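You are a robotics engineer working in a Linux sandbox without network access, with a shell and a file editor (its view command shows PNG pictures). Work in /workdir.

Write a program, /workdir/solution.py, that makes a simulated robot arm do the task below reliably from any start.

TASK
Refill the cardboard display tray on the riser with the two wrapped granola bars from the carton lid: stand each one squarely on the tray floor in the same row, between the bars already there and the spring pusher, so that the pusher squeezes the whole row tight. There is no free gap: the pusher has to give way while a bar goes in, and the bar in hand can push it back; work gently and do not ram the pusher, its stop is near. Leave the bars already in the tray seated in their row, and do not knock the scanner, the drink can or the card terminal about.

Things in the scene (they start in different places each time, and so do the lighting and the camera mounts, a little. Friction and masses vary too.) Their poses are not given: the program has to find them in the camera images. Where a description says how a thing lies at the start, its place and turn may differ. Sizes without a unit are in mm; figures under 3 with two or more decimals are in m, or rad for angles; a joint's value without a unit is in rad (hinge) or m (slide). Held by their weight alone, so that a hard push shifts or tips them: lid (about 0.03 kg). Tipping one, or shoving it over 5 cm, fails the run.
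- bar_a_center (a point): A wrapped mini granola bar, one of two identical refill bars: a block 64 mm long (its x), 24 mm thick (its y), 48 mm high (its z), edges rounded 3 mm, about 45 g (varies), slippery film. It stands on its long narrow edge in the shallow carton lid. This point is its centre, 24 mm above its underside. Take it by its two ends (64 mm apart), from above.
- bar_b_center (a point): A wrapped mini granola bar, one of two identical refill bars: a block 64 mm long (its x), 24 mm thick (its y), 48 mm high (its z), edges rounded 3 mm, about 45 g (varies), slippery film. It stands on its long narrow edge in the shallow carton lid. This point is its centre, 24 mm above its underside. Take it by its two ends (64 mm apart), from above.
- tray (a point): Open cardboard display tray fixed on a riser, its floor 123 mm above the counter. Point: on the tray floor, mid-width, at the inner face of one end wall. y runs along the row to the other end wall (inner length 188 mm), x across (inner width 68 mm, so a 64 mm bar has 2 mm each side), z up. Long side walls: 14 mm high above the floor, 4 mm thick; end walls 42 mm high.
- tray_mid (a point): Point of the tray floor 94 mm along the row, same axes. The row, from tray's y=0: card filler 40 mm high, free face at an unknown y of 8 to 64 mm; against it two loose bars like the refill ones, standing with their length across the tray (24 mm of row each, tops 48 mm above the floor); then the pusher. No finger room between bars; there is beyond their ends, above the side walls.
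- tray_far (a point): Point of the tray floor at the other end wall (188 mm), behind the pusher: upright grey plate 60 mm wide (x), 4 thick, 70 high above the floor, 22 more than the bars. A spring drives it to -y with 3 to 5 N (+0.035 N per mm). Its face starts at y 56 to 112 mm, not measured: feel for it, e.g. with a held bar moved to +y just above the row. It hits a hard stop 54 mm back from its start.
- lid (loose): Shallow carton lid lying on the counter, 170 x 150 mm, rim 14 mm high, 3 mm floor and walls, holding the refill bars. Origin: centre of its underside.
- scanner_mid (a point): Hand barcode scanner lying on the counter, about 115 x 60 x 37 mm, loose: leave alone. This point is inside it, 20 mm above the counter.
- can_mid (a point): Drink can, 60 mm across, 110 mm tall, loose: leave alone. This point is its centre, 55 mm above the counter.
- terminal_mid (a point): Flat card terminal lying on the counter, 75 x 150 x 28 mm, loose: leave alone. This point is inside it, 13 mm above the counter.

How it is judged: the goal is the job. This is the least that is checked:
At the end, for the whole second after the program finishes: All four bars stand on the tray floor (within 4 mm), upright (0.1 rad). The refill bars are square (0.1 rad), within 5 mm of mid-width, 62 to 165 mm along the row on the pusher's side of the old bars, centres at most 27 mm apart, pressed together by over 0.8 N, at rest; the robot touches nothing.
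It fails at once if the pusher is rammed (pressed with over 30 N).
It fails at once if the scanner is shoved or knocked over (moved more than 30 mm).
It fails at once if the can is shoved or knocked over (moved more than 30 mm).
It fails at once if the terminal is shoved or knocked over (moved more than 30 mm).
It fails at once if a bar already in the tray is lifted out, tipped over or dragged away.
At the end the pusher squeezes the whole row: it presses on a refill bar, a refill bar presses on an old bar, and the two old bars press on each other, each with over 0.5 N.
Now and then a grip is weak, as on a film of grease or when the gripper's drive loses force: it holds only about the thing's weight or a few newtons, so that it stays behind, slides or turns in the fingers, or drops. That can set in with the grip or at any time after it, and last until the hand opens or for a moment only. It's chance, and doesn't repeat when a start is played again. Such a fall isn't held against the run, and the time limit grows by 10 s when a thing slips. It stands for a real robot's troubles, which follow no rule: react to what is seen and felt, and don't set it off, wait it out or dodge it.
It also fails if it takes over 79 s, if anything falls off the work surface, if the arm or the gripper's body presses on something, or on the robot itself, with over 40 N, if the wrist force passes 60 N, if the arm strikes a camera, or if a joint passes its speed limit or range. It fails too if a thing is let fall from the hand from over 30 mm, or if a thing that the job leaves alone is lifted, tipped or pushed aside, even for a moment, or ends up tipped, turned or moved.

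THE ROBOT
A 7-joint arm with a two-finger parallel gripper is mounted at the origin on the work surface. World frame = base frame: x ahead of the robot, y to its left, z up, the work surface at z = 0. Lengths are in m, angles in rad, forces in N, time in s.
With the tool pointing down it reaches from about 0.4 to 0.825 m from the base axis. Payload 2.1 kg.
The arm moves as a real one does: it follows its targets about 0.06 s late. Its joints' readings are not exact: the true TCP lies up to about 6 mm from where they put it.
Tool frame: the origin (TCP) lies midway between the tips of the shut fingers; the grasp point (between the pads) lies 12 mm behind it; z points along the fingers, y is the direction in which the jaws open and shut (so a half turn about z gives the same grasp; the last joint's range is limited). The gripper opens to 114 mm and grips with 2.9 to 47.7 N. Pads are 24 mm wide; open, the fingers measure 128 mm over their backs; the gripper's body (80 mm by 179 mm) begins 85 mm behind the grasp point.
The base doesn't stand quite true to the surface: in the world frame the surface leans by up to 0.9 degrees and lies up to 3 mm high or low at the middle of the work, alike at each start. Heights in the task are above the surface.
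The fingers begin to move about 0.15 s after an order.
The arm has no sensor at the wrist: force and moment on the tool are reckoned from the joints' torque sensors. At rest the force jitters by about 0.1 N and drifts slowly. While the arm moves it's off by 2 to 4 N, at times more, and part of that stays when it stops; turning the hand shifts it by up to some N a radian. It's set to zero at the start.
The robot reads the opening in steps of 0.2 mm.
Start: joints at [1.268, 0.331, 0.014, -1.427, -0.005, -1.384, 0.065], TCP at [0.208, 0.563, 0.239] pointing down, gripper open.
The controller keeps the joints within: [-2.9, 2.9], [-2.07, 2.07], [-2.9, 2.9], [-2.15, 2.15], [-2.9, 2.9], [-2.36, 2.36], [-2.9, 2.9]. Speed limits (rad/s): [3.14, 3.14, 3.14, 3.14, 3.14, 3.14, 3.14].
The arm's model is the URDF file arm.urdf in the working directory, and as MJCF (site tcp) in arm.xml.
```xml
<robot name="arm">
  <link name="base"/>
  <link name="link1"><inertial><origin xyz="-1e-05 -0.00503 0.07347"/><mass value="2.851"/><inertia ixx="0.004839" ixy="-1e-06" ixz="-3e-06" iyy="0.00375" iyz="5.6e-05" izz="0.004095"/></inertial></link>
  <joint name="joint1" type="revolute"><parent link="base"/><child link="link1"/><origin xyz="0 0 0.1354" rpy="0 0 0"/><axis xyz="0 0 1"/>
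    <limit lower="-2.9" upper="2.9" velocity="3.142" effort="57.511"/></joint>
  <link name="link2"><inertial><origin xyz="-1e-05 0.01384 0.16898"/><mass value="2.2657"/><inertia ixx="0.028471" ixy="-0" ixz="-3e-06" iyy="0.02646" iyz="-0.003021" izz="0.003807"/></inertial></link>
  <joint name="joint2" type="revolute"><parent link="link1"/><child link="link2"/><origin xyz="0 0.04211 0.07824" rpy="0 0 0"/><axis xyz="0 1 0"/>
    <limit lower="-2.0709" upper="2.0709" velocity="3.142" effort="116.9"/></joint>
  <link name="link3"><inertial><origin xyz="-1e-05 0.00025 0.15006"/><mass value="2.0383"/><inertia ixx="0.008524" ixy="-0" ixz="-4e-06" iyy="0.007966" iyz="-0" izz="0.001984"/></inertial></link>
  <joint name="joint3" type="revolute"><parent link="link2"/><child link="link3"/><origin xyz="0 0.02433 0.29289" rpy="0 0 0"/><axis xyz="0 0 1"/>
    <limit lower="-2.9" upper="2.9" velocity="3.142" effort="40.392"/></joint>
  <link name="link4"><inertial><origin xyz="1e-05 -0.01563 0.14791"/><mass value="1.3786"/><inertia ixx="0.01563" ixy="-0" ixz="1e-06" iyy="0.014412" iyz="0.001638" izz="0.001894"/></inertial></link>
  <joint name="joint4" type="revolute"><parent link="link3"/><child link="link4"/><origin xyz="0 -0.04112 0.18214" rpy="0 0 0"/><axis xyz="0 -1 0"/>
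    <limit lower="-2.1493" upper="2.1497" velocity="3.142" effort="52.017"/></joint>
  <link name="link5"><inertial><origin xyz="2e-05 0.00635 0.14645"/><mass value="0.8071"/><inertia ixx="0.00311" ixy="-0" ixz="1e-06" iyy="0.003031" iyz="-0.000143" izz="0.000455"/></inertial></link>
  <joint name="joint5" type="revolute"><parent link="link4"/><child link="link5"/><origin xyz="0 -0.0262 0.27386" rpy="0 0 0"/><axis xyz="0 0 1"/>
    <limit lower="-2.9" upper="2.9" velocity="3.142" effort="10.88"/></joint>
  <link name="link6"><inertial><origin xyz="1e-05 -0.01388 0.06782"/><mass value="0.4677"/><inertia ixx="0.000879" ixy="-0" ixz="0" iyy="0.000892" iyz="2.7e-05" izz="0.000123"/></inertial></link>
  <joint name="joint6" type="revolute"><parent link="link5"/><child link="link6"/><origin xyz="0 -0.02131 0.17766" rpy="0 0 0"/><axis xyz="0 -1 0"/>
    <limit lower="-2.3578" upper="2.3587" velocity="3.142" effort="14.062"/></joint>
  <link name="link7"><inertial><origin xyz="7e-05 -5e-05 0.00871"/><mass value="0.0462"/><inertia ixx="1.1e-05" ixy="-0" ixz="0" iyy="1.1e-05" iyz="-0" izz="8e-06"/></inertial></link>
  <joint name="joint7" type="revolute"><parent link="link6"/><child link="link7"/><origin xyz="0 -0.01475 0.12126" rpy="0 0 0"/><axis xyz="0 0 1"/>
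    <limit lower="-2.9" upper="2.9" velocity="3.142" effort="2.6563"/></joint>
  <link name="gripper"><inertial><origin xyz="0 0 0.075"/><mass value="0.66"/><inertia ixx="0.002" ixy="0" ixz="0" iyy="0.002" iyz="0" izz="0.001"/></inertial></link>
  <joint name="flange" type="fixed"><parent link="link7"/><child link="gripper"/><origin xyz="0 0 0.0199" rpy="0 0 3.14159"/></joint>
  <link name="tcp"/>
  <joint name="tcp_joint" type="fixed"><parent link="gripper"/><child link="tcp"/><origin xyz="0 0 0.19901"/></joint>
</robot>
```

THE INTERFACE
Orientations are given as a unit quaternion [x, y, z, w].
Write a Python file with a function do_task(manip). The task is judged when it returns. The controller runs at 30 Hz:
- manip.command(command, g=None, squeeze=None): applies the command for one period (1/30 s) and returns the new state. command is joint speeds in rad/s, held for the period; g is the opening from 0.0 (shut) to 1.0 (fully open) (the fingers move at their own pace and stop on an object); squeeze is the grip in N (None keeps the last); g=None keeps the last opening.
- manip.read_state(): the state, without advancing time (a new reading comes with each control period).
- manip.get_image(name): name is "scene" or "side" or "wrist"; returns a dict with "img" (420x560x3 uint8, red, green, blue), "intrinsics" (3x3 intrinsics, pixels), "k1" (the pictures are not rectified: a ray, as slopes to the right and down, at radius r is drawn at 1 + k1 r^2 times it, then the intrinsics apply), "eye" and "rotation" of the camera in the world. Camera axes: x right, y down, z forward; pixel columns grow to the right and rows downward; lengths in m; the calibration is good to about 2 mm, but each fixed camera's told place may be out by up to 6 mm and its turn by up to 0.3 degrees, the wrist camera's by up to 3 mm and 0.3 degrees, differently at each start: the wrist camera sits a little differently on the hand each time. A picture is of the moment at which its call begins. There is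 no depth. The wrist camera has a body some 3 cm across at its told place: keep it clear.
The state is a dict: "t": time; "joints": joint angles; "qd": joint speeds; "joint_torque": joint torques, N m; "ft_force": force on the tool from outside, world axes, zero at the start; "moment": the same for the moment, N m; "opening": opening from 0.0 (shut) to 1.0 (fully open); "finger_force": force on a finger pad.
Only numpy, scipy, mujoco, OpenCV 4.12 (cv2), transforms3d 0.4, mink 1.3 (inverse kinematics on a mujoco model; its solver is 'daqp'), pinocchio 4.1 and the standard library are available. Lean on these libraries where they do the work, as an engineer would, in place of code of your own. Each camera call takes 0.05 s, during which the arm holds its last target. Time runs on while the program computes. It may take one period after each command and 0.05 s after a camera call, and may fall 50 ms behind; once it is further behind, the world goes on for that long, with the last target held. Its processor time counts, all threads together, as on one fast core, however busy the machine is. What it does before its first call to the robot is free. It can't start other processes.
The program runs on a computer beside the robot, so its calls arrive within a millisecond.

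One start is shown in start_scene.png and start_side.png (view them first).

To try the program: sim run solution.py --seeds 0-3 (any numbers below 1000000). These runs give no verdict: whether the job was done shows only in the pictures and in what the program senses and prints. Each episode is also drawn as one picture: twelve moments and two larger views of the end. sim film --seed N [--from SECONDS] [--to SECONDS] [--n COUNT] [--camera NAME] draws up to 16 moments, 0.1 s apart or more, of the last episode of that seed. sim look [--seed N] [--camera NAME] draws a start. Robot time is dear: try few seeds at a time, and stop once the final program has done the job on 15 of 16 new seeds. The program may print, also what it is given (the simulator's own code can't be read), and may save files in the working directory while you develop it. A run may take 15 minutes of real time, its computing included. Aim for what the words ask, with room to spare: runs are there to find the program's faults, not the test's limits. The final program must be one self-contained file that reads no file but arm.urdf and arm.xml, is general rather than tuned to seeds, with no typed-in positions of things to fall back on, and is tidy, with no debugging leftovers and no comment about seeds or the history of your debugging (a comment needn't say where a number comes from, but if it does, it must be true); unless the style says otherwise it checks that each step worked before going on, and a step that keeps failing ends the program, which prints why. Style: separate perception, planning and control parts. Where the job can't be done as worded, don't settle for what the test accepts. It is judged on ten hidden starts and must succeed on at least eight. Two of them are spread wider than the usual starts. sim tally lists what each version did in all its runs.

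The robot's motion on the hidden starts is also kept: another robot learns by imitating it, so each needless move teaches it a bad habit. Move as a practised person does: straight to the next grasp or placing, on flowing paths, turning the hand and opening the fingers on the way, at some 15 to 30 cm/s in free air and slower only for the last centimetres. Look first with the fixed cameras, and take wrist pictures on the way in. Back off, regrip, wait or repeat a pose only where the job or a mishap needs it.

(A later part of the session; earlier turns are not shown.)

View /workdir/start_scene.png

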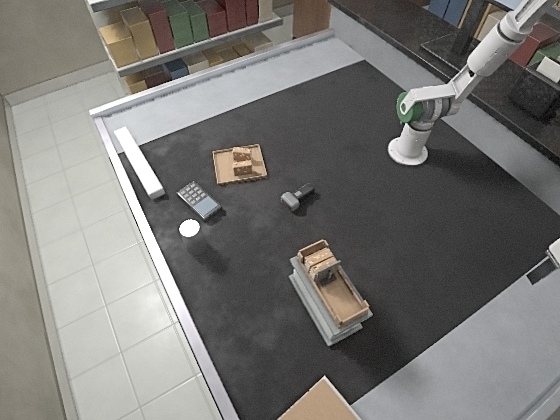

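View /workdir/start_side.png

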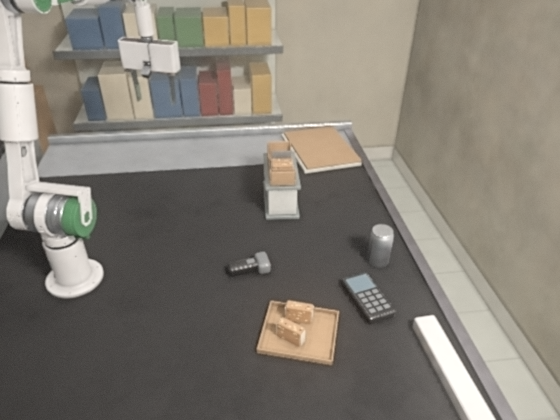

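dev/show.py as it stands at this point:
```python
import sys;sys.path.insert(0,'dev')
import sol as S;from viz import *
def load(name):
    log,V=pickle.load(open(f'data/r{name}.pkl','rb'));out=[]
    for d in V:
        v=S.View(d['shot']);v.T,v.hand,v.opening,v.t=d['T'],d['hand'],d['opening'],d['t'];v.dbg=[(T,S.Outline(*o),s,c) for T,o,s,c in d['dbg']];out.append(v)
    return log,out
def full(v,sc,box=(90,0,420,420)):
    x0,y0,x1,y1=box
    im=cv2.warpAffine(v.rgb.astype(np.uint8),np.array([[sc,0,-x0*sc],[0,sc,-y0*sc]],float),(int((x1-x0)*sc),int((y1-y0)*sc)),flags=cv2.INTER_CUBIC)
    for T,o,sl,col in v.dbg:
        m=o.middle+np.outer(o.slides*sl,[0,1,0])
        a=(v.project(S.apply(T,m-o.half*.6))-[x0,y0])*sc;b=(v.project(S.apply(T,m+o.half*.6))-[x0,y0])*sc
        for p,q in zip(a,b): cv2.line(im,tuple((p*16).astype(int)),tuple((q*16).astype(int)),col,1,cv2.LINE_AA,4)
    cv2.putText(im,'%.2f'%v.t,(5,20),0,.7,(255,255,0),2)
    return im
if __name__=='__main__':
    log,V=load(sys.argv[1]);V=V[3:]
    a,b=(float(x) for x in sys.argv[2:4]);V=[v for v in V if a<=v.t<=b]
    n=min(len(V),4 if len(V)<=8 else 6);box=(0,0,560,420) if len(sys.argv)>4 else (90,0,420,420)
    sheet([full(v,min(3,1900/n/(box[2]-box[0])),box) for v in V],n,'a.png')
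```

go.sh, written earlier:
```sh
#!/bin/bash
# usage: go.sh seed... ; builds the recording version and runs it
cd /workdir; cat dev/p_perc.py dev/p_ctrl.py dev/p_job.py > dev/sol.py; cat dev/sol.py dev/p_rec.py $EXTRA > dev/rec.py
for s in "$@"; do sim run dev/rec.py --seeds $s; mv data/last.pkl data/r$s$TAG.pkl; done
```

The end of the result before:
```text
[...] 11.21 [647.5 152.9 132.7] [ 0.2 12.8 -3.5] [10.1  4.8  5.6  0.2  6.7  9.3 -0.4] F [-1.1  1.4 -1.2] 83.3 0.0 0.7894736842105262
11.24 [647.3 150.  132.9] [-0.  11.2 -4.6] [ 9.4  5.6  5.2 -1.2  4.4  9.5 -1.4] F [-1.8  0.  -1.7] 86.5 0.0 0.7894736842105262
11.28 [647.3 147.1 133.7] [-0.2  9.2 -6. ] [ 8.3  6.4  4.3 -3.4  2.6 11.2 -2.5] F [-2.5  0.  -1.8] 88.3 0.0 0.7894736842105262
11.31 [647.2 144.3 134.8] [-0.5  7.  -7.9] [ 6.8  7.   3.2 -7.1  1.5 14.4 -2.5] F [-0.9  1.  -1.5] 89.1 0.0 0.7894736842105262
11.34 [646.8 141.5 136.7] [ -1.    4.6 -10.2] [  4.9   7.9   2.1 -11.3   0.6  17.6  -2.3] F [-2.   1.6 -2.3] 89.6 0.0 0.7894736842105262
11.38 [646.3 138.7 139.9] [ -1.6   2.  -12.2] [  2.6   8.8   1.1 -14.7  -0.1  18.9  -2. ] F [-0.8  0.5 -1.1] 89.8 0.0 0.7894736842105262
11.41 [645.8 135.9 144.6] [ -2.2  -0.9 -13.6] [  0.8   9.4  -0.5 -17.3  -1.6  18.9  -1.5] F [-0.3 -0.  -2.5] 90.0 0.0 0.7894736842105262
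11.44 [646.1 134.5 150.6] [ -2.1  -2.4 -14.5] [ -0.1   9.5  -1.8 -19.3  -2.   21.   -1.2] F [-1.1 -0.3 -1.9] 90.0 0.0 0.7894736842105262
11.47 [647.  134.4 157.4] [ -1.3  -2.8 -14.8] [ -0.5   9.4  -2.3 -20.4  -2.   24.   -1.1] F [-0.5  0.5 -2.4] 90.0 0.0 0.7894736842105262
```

```bash
cd /workdir; python dev/show.py 6 0 16.5; cp pics/a.png pics/b.png; python dev/show.py 0 0 14
```

View /workdir/pics/a.png

View /workdir/pics/b.png

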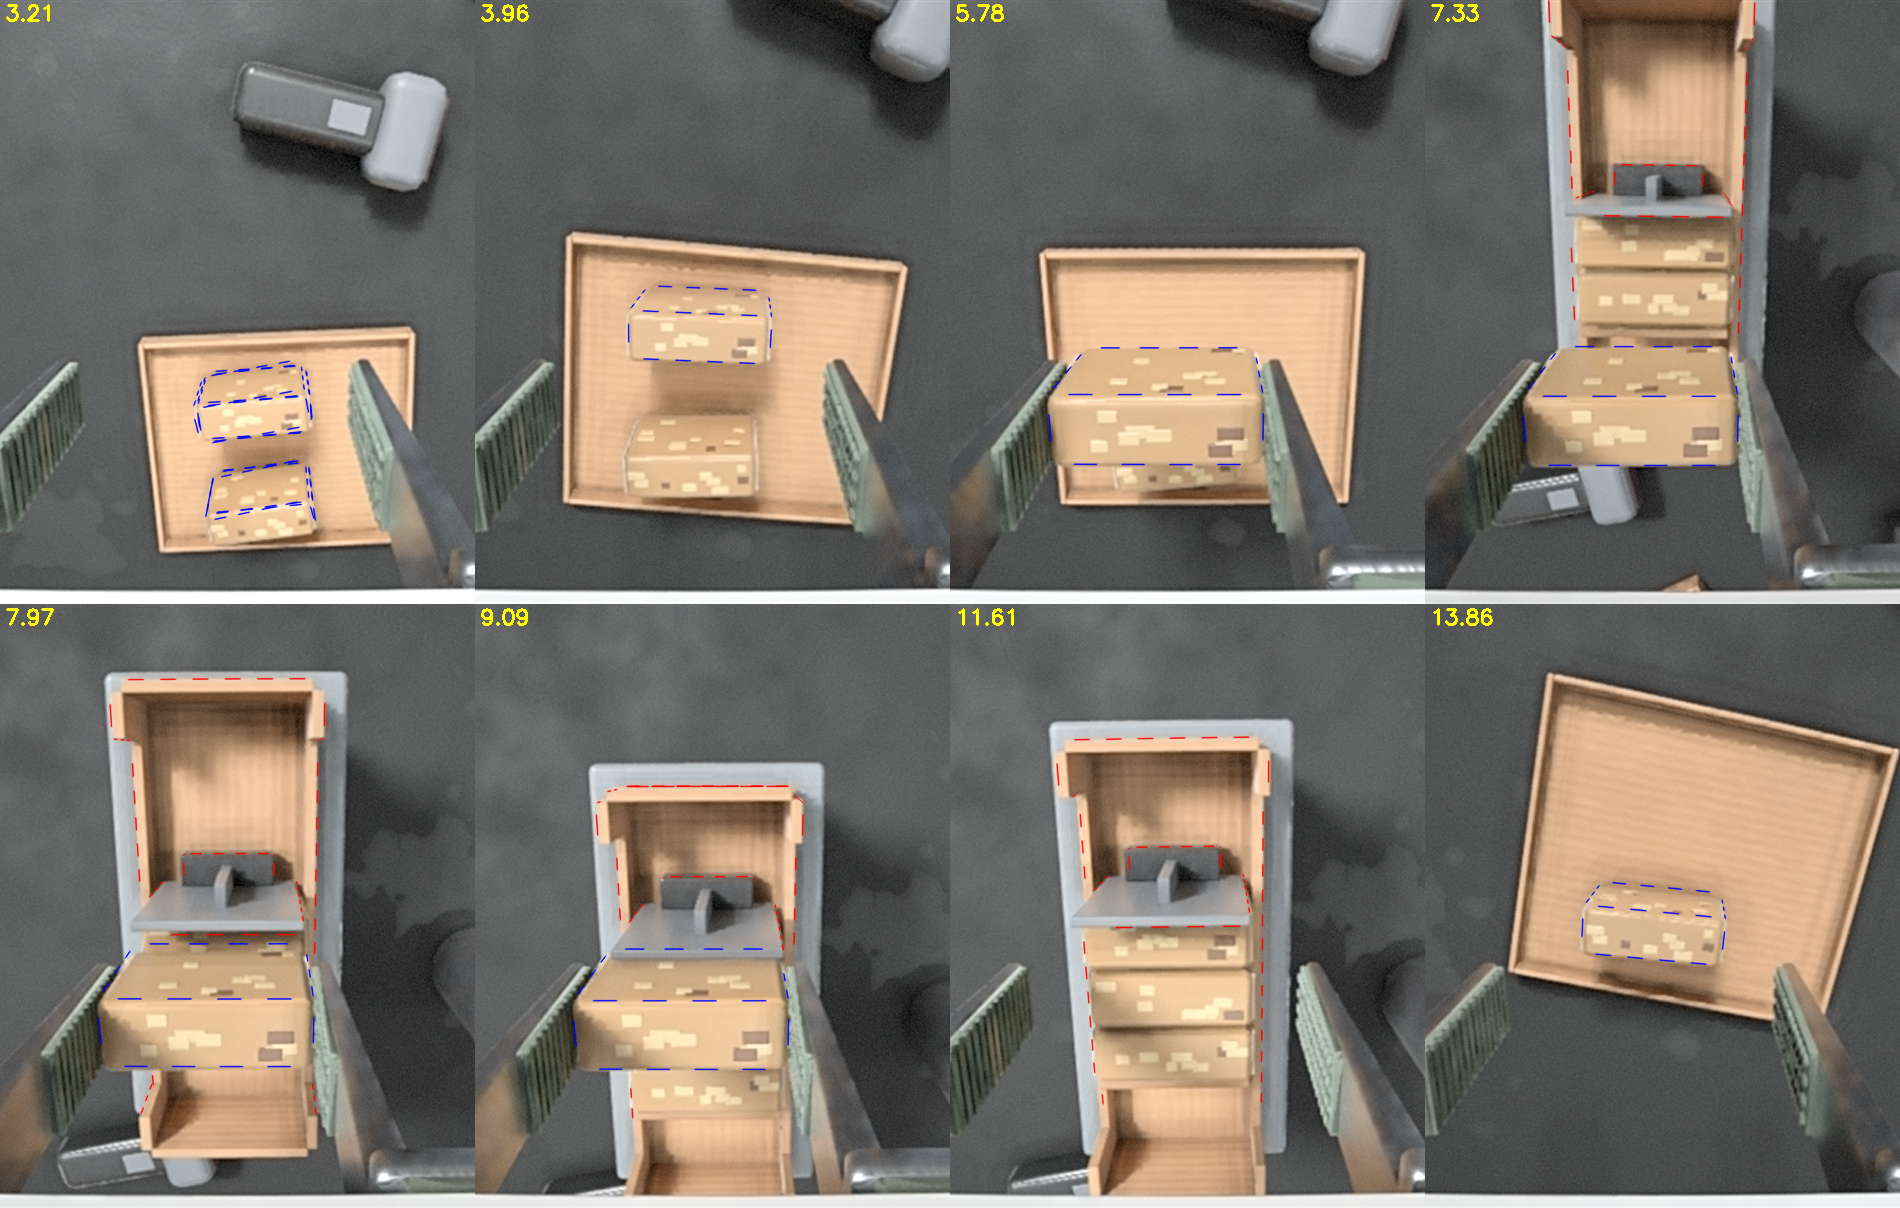

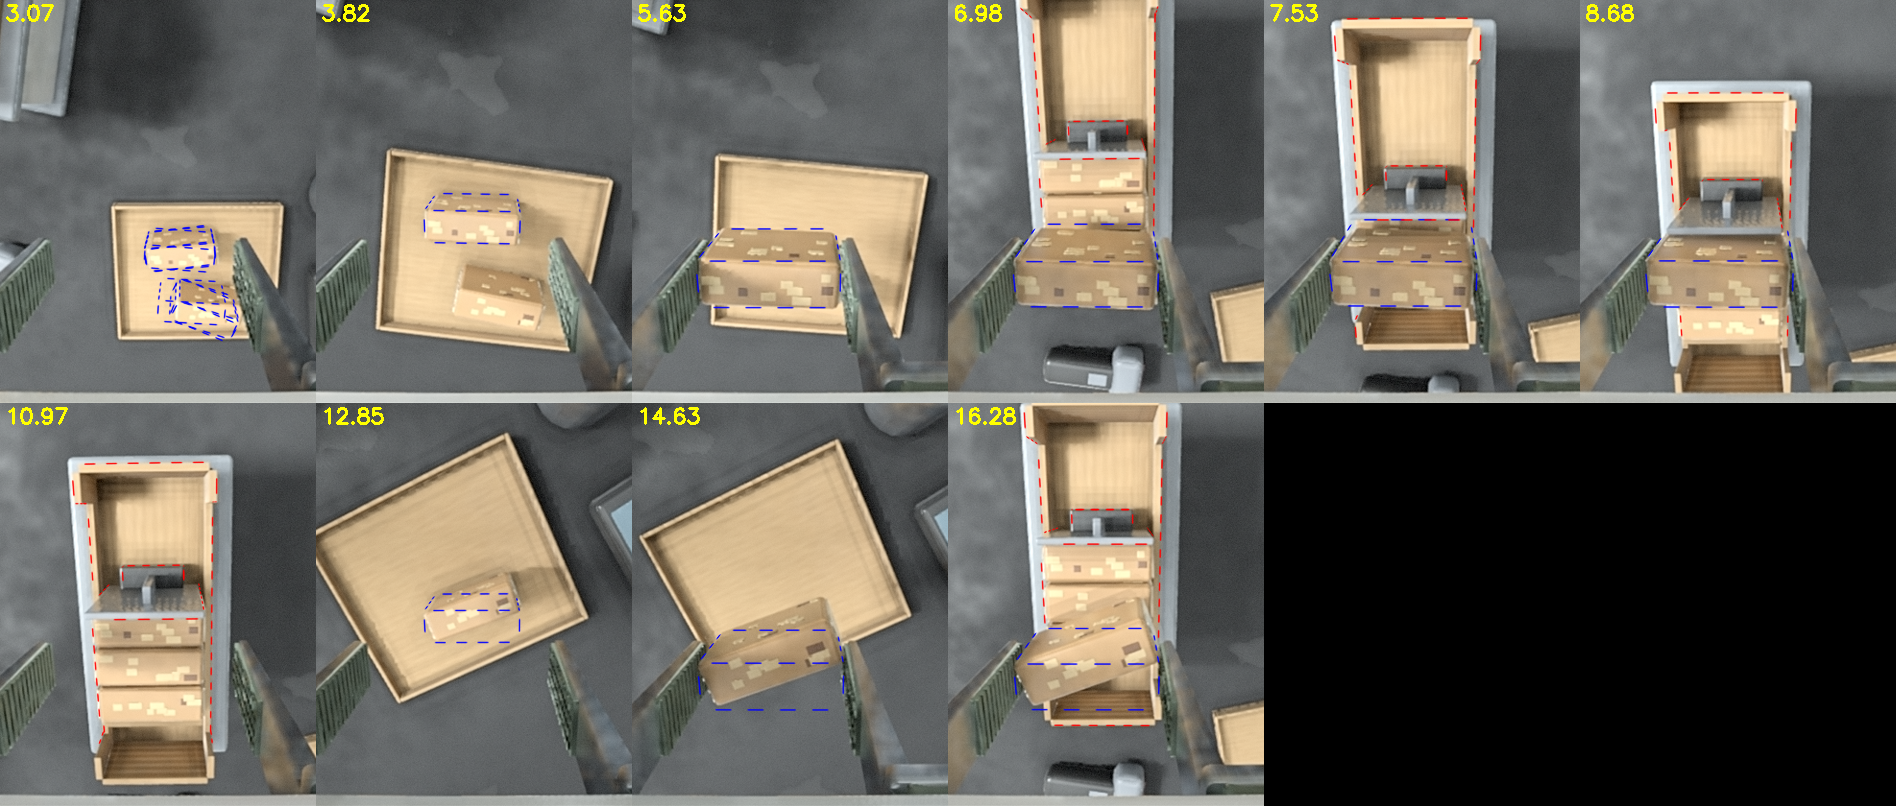

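```bash
cd /workdir; cat > dev/x_lid.py <<'E'
def _do(manip):
    job=Job(manip);job.survey();arm=job.arm
    above=raised(job.grasp_target(job.lid@pose((0,0,.027)),heading(job.tray[:3,1])),.13)
    job.travel(route(arm.goal,above,job.tray,0));arm.fingers(APPROACH_OPENING)
    arm.run(left=.55);arm.look();arm.run(left=.3);arm.move(raised(above,-.05),.2,.35);arm.run(left=.35);arm.look();arm.run();arm.wait(.1);arm.look()
E
EXTRA=dev/x_lid.py TAG=lid dev/go.sh 1 2 3 7 8 10 11 12 13 14 15 16 17 19 | grep -i -E "fail|error|ran"
cat > dev/t10.py <<'E'
import sys;sys.path.insert(0,'dev')
from show import *
ims=[]
for s in (1,2,3,7,8,10,11,12,13,14,15,16,17,19):
    log,V=load(f'{s}lid')
    for v in (V[3],V[5]): ims.append(full(v,.85,(80,90,400,420)))
sheet(ims,7,'a.png')
E
python dev/t10.py
```

View /workdir/pics/a.png

```text
seed 1: ran (5.85 s, 0.05 s of it while the program computed)
seed 2: ran (5.75 s, 0.05 s of it while the program computed)
seed 3: ran (5.32 s, 0.05 s of it while the program computed)
seed 7: ran (5.2 s)
seed 8: ran (5.92 s, 0.05 s of it while the program computed)
seed 10: ran (5.68 s, 0.05 s of it while the program computed)
seed 11: ran (5.58 s, 0.05 s of it while the program computed)
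seed 12: ran (5.23 s, 0.06 s of it while the program computed)
seed 13: ran (5.57 s, 0.07 s of it while the program computed)
seed 14: ran (5.22 s, 0.05 s of it while the program computed)
seed 15: ran (6.05 s, 0.05 s of it while the program computed)
seed 16: ran (5.42 s, 0.05 s of it while the program computed)
seed 17: ran (5.2 s, 0.07 s of it while the program computed)
seed 19: ran (5.5 s, 0.07 s of it while the program computed)
```

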